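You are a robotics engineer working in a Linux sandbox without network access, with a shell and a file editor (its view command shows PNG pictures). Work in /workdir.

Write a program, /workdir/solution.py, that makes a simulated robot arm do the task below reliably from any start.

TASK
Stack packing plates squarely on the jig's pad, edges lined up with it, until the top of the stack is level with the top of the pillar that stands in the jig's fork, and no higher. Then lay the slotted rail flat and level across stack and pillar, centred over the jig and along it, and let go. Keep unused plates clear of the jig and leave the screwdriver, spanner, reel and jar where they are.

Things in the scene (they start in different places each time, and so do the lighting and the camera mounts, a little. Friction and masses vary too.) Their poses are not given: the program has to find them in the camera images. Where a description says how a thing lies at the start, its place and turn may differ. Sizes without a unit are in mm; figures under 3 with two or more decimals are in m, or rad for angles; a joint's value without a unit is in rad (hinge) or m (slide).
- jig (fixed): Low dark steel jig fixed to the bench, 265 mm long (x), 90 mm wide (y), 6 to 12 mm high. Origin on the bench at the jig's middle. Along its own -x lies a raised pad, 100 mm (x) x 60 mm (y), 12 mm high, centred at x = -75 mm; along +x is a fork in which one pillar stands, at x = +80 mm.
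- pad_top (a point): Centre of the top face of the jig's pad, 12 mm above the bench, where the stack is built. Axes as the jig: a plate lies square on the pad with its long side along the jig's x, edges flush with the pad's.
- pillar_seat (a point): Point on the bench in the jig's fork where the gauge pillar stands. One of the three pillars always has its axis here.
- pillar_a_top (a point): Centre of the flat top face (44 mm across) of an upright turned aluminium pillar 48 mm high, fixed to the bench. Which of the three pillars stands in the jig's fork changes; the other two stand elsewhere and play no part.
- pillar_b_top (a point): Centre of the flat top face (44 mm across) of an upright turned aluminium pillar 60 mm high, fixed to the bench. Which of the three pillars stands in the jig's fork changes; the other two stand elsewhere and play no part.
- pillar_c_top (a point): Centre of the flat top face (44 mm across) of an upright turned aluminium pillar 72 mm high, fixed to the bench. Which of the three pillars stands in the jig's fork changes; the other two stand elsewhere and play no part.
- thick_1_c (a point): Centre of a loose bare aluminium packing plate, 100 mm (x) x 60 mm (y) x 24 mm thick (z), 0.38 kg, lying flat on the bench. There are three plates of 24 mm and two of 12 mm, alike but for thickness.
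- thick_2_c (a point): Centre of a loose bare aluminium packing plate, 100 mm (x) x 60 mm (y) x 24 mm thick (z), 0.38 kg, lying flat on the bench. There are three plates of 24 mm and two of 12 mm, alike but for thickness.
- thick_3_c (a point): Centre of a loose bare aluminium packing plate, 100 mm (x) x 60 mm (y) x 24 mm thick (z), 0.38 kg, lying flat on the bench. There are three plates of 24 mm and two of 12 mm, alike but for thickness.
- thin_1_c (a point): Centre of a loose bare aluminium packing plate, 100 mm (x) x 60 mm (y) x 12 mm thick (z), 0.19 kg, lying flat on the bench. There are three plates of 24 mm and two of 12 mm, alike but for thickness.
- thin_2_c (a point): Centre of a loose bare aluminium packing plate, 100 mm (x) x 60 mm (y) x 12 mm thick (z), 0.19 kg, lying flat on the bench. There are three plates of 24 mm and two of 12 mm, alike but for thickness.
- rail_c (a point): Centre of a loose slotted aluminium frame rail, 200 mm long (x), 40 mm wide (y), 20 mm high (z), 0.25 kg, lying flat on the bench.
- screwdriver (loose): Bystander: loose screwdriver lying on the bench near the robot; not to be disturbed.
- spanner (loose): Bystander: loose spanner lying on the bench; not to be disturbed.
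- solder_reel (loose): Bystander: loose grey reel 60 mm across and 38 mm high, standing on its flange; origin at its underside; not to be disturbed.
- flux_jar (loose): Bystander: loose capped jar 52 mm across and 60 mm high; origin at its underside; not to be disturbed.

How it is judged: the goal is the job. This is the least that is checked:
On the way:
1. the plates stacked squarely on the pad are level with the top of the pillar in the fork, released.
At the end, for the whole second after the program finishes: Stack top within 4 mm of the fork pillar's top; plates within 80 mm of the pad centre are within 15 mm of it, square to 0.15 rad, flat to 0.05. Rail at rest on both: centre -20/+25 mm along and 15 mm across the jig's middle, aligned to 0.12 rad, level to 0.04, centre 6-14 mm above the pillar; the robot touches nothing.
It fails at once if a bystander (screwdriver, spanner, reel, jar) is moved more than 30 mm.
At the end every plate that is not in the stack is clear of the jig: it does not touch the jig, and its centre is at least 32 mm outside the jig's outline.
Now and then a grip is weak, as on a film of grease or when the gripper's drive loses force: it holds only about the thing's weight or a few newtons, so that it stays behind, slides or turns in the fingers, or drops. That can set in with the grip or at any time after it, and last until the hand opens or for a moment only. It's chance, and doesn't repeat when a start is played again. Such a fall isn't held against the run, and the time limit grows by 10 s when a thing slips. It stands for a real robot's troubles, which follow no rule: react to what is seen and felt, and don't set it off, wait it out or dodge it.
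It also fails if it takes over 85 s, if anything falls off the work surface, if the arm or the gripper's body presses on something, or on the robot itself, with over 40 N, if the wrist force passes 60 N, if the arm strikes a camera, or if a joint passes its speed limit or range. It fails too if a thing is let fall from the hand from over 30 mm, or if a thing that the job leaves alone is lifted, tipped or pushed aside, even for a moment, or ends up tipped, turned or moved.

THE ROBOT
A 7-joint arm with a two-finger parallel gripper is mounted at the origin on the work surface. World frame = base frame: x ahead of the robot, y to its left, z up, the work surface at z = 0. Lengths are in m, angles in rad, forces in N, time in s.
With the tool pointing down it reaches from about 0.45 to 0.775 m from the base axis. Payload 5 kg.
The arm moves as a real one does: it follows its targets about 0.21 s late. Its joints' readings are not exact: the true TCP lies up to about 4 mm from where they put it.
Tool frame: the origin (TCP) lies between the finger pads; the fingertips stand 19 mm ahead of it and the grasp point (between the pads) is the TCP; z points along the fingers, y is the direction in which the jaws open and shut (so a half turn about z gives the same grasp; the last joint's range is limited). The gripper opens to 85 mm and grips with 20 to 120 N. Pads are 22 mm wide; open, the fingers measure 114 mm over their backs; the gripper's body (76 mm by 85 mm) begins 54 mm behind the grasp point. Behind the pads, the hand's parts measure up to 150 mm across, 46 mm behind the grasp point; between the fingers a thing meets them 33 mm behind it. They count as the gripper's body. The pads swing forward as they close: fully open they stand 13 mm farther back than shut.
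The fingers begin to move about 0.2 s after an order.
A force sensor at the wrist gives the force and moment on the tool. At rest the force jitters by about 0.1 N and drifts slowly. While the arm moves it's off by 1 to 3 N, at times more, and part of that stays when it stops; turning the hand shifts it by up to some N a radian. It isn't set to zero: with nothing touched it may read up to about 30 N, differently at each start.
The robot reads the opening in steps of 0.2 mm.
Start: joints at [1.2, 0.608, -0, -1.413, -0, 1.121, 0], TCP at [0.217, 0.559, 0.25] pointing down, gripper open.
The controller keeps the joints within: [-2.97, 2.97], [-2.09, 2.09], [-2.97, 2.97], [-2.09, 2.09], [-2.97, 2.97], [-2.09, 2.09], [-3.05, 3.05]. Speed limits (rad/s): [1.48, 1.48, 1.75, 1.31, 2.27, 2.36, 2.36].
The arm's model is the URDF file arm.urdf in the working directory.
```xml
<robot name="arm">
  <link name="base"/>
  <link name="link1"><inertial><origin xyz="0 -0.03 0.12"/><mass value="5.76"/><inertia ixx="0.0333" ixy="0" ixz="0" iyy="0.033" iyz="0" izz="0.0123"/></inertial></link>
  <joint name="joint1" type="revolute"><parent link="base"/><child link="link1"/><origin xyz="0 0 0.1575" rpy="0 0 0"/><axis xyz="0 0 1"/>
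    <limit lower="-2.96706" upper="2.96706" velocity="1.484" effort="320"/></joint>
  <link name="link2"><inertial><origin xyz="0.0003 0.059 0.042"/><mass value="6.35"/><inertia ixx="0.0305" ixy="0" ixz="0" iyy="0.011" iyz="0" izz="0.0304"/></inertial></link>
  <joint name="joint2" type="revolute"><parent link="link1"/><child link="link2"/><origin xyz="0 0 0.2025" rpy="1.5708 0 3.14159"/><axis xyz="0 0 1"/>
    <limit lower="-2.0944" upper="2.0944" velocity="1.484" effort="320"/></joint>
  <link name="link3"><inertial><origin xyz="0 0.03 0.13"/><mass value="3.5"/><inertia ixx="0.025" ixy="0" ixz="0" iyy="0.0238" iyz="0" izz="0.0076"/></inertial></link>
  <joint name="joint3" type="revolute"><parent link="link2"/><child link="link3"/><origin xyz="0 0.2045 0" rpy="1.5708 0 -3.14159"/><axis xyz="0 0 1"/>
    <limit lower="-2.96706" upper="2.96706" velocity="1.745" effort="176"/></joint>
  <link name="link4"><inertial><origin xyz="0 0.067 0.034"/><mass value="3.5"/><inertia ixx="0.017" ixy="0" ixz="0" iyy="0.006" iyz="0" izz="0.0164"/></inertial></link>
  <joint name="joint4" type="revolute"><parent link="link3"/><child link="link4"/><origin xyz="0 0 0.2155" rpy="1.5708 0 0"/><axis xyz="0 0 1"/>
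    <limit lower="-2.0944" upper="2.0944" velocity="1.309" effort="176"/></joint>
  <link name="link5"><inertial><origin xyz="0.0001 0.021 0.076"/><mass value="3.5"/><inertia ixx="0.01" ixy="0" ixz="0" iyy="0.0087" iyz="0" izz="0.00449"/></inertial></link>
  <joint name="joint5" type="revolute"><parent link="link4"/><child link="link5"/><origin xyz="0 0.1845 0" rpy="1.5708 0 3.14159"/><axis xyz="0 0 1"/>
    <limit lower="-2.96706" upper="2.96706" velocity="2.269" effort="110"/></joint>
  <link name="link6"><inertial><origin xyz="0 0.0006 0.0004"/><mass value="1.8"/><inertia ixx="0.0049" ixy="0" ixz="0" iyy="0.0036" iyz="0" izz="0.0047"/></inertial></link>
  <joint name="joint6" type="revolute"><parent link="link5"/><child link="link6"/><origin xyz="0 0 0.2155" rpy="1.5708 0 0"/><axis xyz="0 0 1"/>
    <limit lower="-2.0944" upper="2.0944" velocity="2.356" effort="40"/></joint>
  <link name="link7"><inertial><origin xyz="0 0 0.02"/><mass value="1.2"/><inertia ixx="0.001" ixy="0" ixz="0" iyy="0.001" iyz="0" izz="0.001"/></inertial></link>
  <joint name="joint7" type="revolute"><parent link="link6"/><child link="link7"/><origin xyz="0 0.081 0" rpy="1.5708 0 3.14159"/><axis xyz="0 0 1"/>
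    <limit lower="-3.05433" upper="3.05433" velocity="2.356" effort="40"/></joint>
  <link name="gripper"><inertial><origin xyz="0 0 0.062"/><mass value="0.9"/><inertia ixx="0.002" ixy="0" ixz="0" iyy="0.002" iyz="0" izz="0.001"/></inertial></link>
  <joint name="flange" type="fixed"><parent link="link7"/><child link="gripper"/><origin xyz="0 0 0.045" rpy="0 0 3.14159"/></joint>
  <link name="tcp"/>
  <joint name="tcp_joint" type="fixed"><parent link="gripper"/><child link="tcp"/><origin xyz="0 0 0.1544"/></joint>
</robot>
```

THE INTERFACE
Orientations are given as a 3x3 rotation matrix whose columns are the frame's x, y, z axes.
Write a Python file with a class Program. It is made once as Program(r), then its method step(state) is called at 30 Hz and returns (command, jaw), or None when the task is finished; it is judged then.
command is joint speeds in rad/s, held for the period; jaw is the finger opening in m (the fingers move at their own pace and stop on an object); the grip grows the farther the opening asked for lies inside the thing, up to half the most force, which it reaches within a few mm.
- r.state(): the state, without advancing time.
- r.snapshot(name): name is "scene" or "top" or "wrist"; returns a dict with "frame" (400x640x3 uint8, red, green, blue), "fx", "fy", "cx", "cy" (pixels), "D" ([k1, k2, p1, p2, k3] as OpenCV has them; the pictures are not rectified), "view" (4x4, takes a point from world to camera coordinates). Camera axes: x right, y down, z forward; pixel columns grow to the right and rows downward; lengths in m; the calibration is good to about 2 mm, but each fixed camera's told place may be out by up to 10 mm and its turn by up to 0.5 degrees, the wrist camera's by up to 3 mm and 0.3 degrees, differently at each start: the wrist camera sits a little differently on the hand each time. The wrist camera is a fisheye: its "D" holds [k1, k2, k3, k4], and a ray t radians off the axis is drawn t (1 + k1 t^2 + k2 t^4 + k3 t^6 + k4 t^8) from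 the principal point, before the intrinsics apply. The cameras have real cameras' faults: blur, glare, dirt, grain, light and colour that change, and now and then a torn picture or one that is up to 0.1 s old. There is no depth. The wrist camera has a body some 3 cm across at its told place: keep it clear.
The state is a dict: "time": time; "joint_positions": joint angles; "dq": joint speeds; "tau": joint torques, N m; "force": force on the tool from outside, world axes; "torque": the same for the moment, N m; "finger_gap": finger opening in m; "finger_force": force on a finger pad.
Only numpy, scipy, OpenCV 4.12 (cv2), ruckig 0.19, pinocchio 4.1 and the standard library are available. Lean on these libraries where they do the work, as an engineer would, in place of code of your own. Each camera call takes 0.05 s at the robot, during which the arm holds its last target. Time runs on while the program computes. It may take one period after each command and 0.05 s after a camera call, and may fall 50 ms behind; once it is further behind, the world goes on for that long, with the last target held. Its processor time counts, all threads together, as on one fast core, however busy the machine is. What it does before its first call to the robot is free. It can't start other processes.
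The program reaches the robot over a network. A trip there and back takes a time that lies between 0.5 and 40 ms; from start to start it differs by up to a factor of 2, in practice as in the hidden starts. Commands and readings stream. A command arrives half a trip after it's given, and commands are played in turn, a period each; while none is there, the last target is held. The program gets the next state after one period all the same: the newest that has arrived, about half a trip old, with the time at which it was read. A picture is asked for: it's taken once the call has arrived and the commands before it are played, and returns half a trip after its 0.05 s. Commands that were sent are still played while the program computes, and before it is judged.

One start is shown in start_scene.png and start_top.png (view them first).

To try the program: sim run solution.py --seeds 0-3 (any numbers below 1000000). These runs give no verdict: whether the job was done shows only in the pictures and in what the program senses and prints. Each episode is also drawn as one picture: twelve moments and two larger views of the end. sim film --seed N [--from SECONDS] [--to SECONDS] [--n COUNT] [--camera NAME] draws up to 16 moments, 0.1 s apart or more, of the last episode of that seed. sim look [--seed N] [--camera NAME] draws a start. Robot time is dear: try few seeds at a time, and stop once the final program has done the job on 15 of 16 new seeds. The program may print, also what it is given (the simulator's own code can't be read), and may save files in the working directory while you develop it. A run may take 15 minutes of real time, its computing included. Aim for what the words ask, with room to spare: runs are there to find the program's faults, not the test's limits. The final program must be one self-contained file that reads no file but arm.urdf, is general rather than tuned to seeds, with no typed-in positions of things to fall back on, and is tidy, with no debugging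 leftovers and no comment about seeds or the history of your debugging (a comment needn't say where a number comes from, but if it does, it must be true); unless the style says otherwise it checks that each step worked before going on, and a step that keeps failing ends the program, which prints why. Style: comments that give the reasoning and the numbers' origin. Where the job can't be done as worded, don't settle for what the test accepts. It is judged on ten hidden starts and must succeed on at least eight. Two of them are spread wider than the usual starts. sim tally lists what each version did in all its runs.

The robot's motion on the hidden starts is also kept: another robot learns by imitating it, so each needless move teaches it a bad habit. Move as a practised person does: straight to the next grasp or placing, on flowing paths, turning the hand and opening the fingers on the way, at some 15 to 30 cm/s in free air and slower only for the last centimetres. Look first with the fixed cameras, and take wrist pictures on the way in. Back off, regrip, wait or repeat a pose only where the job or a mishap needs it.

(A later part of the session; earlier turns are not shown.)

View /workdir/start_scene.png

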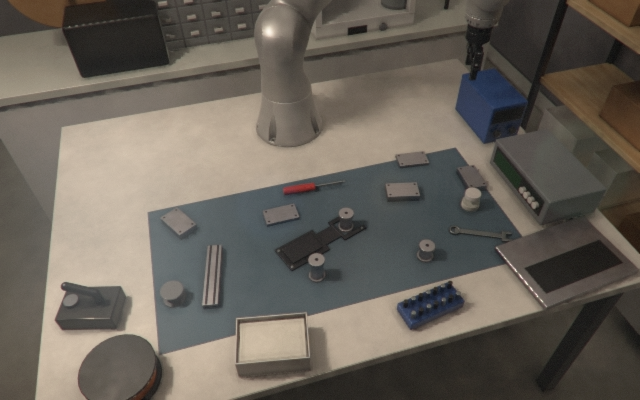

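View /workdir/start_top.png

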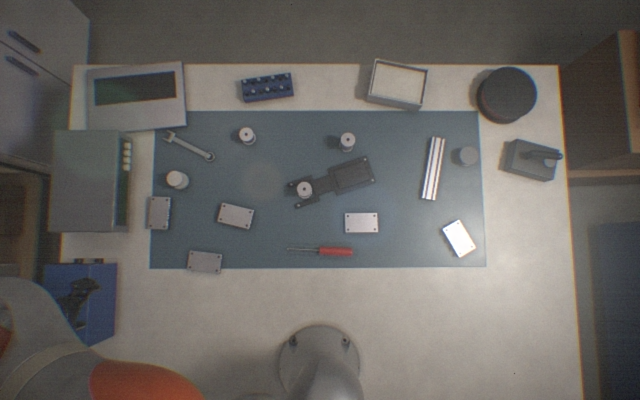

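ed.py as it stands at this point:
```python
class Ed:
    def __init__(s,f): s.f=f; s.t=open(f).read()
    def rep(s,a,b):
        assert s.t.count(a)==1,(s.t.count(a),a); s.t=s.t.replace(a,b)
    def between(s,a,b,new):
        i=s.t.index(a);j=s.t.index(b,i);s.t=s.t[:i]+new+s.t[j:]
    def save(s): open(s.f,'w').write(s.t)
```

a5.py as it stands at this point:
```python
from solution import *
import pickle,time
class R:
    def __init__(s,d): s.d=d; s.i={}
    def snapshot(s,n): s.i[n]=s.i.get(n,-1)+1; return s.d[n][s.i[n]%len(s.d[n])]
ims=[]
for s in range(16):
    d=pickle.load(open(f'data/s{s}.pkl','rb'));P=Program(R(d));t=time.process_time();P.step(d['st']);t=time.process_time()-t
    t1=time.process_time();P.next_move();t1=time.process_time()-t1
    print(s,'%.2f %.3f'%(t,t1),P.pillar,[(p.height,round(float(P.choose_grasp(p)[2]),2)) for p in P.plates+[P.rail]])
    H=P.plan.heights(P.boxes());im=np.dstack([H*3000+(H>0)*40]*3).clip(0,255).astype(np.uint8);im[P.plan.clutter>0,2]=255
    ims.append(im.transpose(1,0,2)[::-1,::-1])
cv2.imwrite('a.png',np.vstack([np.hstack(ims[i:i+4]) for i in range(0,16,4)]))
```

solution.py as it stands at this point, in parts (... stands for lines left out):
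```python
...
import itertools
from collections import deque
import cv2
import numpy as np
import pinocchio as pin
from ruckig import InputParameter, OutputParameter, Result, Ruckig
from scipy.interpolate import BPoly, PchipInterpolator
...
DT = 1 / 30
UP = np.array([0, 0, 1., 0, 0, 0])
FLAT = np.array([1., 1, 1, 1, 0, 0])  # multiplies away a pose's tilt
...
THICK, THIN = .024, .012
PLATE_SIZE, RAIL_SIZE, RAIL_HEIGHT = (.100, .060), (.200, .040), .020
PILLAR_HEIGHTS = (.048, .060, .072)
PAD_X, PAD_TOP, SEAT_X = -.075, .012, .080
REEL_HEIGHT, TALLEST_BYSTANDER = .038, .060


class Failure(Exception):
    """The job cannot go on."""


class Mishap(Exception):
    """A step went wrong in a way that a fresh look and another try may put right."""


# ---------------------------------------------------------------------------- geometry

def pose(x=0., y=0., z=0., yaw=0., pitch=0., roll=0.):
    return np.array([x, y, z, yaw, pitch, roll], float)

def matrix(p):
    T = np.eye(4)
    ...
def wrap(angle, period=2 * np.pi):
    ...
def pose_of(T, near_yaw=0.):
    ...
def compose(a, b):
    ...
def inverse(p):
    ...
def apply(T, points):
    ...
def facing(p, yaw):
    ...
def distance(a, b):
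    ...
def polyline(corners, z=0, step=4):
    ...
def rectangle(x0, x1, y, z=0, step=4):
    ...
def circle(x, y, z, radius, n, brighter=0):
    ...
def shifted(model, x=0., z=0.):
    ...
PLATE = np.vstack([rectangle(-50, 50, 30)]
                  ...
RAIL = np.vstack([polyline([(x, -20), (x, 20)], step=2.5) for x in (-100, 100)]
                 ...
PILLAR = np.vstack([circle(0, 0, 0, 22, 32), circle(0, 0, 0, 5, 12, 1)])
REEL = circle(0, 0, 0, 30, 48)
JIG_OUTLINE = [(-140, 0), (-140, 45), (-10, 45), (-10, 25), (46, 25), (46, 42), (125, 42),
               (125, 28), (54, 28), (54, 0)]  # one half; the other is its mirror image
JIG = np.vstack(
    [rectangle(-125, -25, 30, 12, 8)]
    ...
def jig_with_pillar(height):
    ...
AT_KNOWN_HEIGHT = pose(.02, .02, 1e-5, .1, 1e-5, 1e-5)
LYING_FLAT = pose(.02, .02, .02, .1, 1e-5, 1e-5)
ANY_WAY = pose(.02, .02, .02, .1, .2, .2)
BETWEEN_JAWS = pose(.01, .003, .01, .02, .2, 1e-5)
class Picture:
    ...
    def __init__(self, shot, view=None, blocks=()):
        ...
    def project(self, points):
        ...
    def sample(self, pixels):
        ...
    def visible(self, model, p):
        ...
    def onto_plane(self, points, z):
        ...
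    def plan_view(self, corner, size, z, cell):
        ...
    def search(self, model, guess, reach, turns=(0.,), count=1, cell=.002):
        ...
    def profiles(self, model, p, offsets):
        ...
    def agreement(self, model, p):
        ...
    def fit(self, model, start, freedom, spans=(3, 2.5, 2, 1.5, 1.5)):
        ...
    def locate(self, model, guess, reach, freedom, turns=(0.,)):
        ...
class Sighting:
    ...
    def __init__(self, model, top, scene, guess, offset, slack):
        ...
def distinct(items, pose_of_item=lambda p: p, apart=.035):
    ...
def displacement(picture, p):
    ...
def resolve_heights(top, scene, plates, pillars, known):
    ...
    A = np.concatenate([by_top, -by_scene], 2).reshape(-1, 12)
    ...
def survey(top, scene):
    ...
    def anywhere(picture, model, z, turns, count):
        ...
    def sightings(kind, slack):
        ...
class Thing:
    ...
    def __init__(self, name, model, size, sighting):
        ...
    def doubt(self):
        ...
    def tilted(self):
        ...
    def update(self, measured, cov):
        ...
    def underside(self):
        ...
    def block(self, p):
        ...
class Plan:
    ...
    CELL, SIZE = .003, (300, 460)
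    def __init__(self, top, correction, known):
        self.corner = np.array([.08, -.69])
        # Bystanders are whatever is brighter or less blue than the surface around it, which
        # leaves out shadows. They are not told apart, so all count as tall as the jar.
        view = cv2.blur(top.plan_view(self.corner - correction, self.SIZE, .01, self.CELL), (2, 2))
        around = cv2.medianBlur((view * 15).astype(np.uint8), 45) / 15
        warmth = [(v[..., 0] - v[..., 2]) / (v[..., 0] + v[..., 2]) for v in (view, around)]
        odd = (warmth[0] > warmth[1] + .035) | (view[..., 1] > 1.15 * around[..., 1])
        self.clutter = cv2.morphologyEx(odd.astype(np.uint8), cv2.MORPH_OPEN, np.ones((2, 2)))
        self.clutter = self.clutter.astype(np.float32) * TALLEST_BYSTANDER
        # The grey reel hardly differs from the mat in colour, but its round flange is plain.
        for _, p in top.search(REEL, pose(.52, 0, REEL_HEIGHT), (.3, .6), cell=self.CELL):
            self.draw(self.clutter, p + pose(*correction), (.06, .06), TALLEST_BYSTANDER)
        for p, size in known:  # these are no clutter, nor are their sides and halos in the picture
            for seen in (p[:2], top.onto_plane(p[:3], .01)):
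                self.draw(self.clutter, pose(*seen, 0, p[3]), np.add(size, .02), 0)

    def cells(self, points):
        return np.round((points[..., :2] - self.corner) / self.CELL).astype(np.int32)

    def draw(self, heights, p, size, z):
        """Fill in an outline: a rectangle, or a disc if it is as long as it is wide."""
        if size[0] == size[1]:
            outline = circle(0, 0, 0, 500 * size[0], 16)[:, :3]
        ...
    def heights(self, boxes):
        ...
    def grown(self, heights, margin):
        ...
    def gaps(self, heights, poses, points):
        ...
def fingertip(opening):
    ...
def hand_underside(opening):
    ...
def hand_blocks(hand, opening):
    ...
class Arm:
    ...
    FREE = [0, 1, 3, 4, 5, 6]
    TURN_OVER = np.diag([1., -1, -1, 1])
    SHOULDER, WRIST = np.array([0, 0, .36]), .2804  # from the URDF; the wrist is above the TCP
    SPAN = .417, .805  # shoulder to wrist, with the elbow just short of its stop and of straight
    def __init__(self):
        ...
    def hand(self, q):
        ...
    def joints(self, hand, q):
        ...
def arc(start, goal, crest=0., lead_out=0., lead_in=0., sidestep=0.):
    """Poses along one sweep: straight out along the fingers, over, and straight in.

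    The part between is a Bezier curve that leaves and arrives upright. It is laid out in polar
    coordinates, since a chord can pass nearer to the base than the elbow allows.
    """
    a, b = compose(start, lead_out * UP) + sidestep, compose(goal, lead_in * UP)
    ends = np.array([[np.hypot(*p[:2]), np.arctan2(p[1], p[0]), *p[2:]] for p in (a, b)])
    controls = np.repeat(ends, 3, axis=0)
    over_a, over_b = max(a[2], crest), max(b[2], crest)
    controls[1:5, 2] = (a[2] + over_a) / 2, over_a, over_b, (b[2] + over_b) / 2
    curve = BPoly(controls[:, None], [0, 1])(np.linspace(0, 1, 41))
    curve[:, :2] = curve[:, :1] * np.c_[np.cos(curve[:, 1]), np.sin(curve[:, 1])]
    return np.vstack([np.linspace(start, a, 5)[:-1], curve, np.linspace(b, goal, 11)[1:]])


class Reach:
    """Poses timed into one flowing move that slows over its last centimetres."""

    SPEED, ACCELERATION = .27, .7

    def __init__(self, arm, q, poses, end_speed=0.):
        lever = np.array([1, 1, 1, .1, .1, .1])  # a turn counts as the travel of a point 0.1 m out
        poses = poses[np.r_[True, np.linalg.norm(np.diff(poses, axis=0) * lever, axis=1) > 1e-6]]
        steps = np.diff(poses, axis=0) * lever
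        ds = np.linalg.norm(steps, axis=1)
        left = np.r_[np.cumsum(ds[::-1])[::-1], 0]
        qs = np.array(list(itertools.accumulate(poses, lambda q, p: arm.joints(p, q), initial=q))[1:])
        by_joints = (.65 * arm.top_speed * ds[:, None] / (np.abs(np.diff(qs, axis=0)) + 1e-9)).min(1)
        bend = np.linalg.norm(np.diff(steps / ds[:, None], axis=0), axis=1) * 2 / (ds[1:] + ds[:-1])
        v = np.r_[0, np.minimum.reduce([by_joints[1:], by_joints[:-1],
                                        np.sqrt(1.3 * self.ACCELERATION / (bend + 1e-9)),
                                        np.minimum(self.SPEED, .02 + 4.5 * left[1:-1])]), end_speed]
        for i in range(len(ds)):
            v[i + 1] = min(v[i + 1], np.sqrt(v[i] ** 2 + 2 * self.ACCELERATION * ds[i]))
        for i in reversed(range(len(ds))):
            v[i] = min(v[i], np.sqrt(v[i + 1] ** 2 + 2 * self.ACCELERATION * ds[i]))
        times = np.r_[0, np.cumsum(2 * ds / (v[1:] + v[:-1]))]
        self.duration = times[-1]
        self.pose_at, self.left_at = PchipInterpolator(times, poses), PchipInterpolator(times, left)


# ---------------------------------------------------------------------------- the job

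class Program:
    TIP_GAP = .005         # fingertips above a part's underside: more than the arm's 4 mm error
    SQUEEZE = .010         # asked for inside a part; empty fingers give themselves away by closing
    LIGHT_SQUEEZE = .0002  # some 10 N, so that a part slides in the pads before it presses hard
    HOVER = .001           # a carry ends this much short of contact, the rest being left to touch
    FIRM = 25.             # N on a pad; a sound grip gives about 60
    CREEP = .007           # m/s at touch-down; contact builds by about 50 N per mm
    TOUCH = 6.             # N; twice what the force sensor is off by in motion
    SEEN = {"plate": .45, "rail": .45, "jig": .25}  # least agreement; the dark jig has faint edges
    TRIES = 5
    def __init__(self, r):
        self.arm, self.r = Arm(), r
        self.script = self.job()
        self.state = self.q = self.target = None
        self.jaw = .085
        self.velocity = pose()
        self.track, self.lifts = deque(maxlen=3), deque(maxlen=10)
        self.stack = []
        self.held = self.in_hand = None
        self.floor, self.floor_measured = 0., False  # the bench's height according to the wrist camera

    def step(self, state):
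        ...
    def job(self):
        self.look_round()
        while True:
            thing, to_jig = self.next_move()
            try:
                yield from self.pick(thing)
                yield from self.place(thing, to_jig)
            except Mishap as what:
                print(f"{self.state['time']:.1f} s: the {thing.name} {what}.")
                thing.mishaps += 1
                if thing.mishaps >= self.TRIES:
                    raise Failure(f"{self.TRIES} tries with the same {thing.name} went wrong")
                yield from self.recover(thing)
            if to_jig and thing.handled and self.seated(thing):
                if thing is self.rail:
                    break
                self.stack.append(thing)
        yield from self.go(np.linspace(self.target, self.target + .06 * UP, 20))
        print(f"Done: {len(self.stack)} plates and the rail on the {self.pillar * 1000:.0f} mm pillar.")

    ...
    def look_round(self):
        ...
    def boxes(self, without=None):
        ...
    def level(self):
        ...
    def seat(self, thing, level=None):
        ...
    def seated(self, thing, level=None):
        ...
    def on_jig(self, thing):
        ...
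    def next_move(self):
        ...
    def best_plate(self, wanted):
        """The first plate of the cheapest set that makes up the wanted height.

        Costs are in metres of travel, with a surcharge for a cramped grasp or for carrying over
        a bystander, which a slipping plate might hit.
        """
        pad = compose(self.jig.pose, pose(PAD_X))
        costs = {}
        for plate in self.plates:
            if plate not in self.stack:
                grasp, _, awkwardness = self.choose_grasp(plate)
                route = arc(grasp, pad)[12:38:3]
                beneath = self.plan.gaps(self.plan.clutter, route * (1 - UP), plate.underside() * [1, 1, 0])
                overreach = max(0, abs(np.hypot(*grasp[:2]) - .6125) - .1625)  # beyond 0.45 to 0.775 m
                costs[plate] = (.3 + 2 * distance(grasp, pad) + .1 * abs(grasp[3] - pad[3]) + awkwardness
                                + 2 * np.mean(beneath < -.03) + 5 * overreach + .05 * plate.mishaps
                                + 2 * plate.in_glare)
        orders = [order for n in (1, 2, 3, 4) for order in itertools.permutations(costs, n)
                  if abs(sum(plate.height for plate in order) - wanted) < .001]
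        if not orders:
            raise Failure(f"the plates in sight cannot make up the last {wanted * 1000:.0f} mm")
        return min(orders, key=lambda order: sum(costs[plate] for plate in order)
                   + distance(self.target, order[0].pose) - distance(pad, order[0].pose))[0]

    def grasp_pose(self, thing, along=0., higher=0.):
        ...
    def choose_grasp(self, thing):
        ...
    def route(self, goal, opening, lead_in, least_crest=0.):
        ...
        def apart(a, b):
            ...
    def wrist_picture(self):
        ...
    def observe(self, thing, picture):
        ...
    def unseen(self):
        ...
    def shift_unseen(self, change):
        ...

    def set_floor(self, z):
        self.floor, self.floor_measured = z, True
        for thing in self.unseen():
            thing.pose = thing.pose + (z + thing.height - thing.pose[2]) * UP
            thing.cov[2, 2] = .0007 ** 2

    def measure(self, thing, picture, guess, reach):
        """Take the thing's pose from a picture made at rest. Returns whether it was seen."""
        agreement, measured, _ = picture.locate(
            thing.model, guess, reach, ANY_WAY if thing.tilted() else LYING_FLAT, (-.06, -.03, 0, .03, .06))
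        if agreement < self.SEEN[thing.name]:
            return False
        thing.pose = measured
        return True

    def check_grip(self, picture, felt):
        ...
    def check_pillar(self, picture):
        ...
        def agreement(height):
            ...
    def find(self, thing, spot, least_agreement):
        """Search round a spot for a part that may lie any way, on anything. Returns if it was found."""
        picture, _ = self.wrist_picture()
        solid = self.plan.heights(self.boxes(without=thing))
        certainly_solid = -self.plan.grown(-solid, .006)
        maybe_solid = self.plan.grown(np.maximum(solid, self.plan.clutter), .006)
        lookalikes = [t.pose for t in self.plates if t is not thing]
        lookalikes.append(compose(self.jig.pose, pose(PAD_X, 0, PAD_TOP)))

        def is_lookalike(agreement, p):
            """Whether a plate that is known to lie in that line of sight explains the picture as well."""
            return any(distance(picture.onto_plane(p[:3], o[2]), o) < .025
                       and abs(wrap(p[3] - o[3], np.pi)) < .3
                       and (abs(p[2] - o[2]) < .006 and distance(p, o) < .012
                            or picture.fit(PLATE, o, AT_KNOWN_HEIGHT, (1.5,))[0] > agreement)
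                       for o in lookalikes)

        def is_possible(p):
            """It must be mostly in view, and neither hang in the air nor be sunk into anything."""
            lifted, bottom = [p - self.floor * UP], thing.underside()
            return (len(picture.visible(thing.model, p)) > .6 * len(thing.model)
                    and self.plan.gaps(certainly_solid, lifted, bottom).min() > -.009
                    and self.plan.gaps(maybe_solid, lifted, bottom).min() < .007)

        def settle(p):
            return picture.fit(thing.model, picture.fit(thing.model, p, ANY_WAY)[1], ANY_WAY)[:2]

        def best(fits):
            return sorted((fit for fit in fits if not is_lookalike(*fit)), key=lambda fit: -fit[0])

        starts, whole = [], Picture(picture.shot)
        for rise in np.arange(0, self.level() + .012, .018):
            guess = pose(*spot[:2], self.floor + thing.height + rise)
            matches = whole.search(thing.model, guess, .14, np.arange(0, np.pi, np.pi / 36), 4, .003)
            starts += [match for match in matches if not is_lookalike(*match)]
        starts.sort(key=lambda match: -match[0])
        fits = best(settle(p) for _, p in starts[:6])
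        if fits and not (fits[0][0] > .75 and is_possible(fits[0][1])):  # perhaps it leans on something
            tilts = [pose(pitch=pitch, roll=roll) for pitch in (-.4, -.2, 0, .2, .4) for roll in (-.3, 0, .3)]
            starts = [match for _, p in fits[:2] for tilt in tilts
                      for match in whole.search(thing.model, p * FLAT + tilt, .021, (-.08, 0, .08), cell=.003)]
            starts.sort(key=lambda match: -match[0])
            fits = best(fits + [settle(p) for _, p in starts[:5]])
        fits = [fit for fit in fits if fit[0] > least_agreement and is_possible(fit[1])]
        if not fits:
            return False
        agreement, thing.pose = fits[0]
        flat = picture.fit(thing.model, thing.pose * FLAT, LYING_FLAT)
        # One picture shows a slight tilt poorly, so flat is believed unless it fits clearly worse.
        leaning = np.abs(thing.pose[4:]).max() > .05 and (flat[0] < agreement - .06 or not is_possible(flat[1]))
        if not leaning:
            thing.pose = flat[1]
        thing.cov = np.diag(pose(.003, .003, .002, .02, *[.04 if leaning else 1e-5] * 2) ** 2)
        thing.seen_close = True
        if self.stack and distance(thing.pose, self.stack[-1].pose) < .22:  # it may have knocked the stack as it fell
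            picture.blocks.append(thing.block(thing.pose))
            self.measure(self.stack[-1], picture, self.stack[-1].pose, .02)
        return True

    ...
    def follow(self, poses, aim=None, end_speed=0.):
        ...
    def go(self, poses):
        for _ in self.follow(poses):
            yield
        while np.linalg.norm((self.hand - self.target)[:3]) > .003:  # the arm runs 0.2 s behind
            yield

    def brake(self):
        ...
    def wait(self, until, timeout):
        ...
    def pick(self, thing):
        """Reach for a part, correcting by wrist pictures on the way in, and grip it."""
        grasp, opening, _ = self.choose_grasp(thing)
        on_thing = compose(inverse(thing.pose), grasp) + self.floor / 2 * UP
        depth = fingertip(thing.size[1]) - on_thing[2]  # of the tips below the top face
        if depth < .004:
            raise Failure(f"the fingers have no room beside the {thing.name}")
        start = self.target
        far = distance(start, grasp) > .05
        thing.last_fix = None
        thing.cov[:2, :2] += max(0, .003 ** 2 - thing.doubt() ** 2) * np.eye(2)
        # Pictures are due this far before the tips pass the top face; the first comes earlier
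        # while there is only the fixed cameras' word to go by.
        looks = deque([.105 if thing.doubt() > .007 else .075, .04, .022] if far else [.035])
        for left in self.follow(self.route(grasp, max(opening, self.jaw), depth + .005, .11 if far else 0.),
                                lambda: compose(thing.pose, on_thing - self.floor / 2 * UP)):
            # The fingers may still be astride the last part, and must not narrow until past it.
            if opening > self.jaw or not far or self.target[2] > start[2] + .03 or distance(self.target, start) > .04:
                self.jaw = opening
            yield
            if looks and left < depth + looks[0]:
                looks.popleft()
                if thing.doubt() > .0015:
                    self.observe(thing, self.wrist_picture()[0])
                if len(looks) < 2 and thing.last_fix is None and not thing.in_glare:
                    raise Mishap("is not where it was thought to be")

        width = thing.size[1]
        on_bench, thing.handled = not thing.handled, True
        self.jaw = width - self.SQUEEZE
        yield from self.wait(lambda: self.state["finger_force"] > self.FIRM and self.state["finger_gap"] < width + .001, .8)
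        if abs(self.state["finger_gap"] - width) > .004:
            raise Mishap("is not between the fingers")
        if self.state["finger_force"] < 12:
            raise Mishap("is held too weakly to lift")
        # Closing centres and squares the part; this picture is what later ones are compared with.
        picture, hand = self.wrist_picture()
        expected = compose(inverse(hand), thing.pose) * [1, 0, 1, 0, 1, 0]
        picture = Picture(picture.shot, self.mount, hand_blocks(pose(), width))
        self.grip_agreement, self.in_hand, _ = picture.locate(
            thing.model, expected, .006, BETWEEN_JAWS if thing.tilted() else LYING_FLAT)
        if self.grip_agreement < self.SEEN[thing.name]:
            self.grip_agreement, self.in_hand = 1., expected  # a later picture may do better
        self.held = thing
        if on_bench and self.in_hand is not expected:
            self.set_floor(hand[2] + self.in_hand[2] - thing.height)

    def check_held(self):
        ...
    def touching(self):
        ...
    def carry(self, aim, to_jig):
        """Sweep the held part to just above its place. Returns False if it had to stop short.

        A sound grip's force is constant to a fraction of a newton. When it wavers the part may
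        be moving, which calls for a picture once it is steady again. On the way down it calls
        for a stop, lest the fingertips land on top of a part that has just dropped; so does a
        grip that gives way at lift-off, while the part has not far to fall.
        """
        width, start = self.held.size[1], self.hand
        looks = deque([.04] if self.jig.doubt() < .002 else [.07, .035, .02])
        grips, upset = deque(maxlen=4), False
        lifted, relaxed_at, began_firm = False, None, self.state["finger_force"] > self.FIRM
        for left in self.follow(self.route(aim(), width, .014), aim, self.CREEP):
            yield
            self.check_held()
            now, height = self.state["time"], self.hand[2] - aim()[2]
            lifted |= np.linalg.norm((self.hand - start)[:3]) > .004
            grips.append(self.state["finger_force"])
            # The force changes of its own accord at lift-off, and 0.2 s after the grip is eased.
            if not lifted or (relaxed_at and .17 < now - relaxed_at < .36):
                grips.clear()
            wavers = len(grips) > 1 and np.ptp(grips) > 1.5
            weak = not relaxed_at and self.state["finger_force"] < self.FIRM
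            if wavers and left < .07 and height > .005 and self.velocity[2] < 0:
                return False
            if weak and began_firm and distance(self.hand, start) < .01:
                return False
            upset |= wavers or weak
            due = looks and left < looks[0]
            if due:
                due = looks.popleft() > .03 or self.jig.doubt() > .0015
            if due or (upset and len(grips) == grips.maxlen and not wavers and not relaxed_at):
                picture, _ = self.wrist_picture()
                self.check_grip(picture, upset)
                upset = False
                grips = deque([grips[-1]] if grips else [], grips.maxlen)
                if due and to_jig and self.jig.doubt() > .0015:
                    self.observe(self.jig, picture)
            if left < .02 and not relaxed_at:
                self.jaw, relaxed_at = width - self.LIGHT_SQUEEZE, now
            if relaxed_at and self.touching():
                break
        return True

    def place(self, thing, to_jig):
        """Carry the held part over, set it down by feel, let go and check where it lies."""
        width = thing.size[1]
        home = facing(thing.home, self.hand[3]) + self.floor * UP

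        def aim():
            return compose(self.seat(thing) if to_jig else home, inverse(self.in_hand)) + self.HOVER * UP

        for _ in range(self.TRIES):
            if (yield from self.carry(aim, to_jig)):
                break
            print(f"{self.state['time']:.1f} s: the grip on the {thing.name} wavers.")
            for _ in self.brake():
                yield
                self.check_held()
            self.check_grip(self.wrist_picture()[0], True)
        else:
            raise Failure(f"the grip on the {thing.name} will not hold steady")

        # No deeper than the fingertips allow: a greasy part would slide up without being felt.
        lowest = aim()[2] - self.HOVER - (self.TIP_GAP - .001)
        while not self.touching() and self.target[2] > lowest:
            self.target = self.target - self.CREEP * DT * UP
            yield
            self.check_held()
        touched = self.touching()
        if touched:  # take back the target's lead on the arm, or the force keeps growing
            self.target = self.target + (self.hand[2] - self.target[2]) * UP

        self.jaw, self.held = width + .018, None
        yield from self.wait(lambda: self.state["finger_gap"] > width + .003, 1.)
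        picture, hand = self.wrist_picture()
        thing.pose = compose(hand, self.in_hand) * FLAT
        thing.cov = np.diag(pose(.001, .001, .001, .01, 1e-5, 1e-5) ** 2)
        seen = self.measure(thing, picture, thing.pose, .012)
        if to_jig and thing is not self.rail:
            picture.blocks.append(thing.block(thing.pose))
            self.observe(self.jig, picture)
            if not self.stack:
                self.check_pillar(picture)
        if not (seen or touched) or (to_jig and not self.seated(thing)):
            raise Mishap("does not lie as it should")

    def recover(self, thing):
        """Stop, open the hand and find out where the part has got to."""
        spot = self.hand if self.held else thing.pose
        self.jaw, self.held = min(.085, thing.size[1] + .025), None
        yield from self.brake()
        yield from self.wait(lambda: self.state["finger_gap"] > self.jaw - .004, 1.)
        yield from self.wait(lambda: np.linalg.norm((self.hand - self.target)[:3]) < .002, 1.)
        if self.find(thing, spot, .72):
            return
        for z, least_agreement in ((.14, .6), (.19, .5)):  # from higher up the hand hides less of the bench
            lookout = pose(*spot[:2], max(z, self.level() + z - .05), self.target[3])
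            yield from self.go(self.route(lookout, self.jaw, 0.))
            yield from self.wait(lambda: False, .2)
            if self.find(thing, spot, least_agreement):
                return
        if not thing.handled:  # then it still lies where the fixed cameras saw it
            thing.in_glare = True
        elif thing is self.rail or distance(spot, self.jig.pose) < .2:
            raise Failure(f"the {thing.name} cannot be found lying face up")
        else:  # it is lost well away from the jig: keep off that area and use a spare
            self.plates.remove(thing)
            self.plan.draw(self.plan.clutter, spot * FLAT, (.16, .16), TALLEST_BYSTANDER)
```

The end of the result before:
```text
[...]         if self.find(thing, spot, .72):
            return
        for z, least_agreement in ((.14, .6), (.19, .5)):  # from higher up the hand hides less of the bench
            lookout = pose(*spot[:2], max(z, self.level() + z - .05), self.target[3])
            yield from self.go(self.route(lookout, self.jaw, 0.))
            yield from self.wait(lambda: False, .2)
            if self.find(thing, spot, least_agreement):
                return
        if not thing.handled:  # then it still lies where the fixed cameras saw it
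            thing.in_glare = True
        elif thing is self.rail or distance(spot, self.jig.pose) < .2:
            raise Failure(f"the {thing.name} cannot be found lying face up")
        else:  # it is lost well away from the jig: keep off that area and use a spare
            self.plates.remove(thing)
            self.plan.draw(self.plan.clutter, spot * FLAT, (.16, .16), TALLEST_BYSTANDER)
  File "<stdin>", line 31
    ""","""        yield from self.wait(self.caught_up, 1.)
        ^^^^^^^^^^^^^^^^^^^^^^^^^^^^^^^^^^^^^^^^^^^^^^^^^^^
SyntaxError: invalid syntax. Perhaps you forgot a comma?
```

```bash
cd /workdir; cat > e1.py <<'EOF'
from ed import Ed
e=Ed('part1.py')
e.rep('''    """A step went wrong in a way that a fresh look and another try may put right."""
''','''    """A step went wrong in a way that another try may put right."""

    def __init__(self, what, lost=True):
        super().__init__(what)
        self.lost = lost  # whether the part has to be looked for first
''')
e.save()
e=Ed('part2.py')
e.between("        # Bystanders are whatever","        view = cv2","""        # Bystanders are whatever is brighter or less blue than the surface around it, which
        # leaves out shadows.
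""")
e.between("        self.clutter = cv2.morphologyEx","        # The grey reel",'''        odd = cv2.morphologyEx(odd.astype(np.uint8), cv2.MORPH_OPEN, np.ones((2, 2)))
        for p, size in known:  # these are no clutter, nor are their sides and halos in the picture
            for seen in (p[:2], top.onto_plane(p[:3], .01)):
                self.draw(odd, pose(*seen, 0, p[3]), np.add(size, .02), 0)
        self.clutter = np.zeros(odd.shape, np.float32)
        count, labels = cv2.connectedComponents(odd)
        for blob in (labels == label for label in range(1, count)):
            # A slender shape is a tool lying down; anything else counts as tall as the jar.
            width, length = sorted(self.CELL * np.array(cv2.minAreaRect(cv2.findNonZero(blob.view(np.uint8)))[1]))
            slender = width < .012 or (width < .04 and length > .08)
            self.clutter[blob] = .03 if slender else TALLEST_BYSTANDER
''')
i=e.t.rindex("        for p, size in known:");j=e.t.index("\n    def cells(");e.t=e.t[:i]+e.t[j:]
e.rep("np.mean(beneath < -.03)","np.mean(beneath < -.01)")
e.rep("                yield from self.recover(thing)\n","                if what.lost:\n                    yield from self.recover(thing)\n")
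e.rep("        yield from self.go(np.linspace(self.target, self.target + .06 * UP, 20))\n","""        rise = self.rail.pose[2] + .06 - self.target[2]
        if rise > .01:
            yield from self.go(np.linspace(self.target, self.target + rise * UP, 20))
""")
e.rep('''        while np.linalg.norm((self.hand - self.target)[:3]) > .003:  # the arm runs 0.2 s behind
            yield
''','''        yield from self.wait(self.caught_up, 1.)

    def caught_up(self):
        """The arm runs 0.2 s behind its target."""
        return np.linalg.norm((self.hand - self.target)[:3]) < .002
''')
e.rep("self.wait(lambda: np.linalg.norm((self.hand - self.target)[:3]) < .002, 1.)","self.wait(self.caught_up, 1.)")
e.rep("            yield from self.wait(lambda: False, .2)\n","")
e.rep("""            raise Mishap("is held too weakly to lift")
""","""            self.jaw = opening
            yield from self.wait(lambda: self.state["finger_gap"] > width + .006, 1.)
            raise Mishap("is held too weakly to lift", lost=False)
""")
e.rep("""        if not (seen or touched) or (to_jig and not self.seated(thing)):
            raise Mishap("does not lie as it should")
""","""        if not (seen or touched):
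            raise Mishap("was neither felt nor seen to land")
        if to_jig and not self.seated(thing):
            lies_level = seen and abs(thing.pose[2] - self.seat(thing)[2]) < .004
            raise Mishap("does not lie as it should", lost=not lies_level)
""")
e.rep("""        if self.stack and distance(thing.pose, self.stack[-1].pose) < .22:  # it may have knocked the stack as it fell
""","""        if self.stack and distance(thing.pose, self.stack[-1].pose) < .22:  # it may have knocked the stack
""")
e.rep("""            self.measure(self.stack[-1], picture, self.stack[-1].pose, .02)
""","""            if len(picture.visible(PLATE, self.stack[-1].pose)) > len(PLATE) / 2:
                self.measure(self.stack[-1], picture, .025, .6)
""")
e.rep("def measure(self, thing, picture, guess, reach):","def measure(self, thing, picture, reach, least_agreement):")
e.rep("""        agreement, measured, _ = picture.locate(
            thing.model, guess, reach, ANY_WAY if thing.tilted() else LYING_FLAT, (-.06, -.03, 0, .03, .06))
        if agreement < self.SEEN[thing.name]:
""","""        turns = .04 * np.arange(-3, 4)
        agreement, measured, _ = picture.locate(thing.model, thing.pose, reach, LYING_FLAT, turns)
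        if agreement < least_agreement:
""")
e.rep("self.measure(thing, picture, thing.pose, .012)","self.measure(thing, picture, .012, .55)")
e.rep("            upset |= wavers or weak\n","            upset |= wavers\n")
e.rep("""            weak = not relaxed_at and self.state["finger_force"] < self.FIRM
""","""            gave_way = began_firm and not relaxed_at and self.state["finger_force"] < self.FIRM
""")
e.rep("if weak and began_firm and distance","if gave_way and distance")
e.rep("    SQUEEZE = .010         # asked for inside a part; empty fingers give themselves away by closing","    SQUEEZE = .010         # asked for inside a part: well past the few mm that give the full grip")
e.rep("""        self.state = self.q = self.target = None
""","""        self.state = self.hand = self.q = self.target = None
""")
e.save()
EOF
python3 e1.py && cat part1.py part2.py > solution.py && OMP_NUM_THREADS=1 python3 a5.py | cut -c1-30 | head -3; sed -n '/^class Plan/,/def cells/p' solution.py
```

View /workdir/a.png

```text
0 0.91 0.010 0.06 [(0.024, 0.0
1 0.88 0.010 0.06 [(0.024, 0.0
2 0.88 0.010 0.072 [(0.024, 0.
class Plan:
    """A plan of the bench, for choosing grasps and the height of a reach."""

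    CELL, SIZE = .003, (300, 460)

    def __init__(self, top, correction, known):
        self.corner = np.array([.08, -.69])
        # Bystanders are whatever is brighter or less blue than the surface around it, which
        # leaves out shadows.
        view = cv2.blur(top.plan_view(self.corner - correction, self.SIZE, .01, self.CELL), (2, 2))
        around = cv2.medianBlur((view * 15).astype(np.uint8), 45) / 15
        warmth = [(v[..., 0] - v[..., 2]) / (v[..., 0] + v[..., 2]) for v in (view, around)]
        odd = (warmth[0] > warmth[1] + .035) | (view[..., 1] > 1.15 * around[..., 1])
        odd = cv2.morphologyEx(odd.astype(np.uint8), cv2.MORPH_OPEN, np.ones((2, 2)))
        for p, size in known:  # these are no clutter, nor are their sides and halos in the picture
            for seen in (p[:2], top.onto_plane(p[:3], .01)):
                self.draw(odd, pose(*seen, 0, p[3]), np.add(size, .02), 0)
        self.clutter = np.zeros(odd.shape, np.float32)
        count, labels = cv2.connectedComponents(odd)
        for blob in (labels == label for label in range(1, count)):
            # A slender shape is a tool lying down; anything else counts as tall as the jar.
            width, length = sorted(self.CELL * np.array(cv2.minAreaRect(cv2.findNonZero(blob.view(np.uint8)))[1]))
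            slender = width < .012 or (width < .04 and length > .08)
            self.clutter[blob] = .03 if slender else TALLEST_BYSTANDER
        # The grey reel hardly differs from the mat in colour, but its round flange is plain.
        for _, p in top.search(REEL, pose(.52, 0, REEL_HEIGHT), (.3, .6), cell=self.CELL):
            self.draw(self.clutter, p + pose(*correction), (.06, .06), TALLEST_BYSTANDER)

    def cells(self, points):
```

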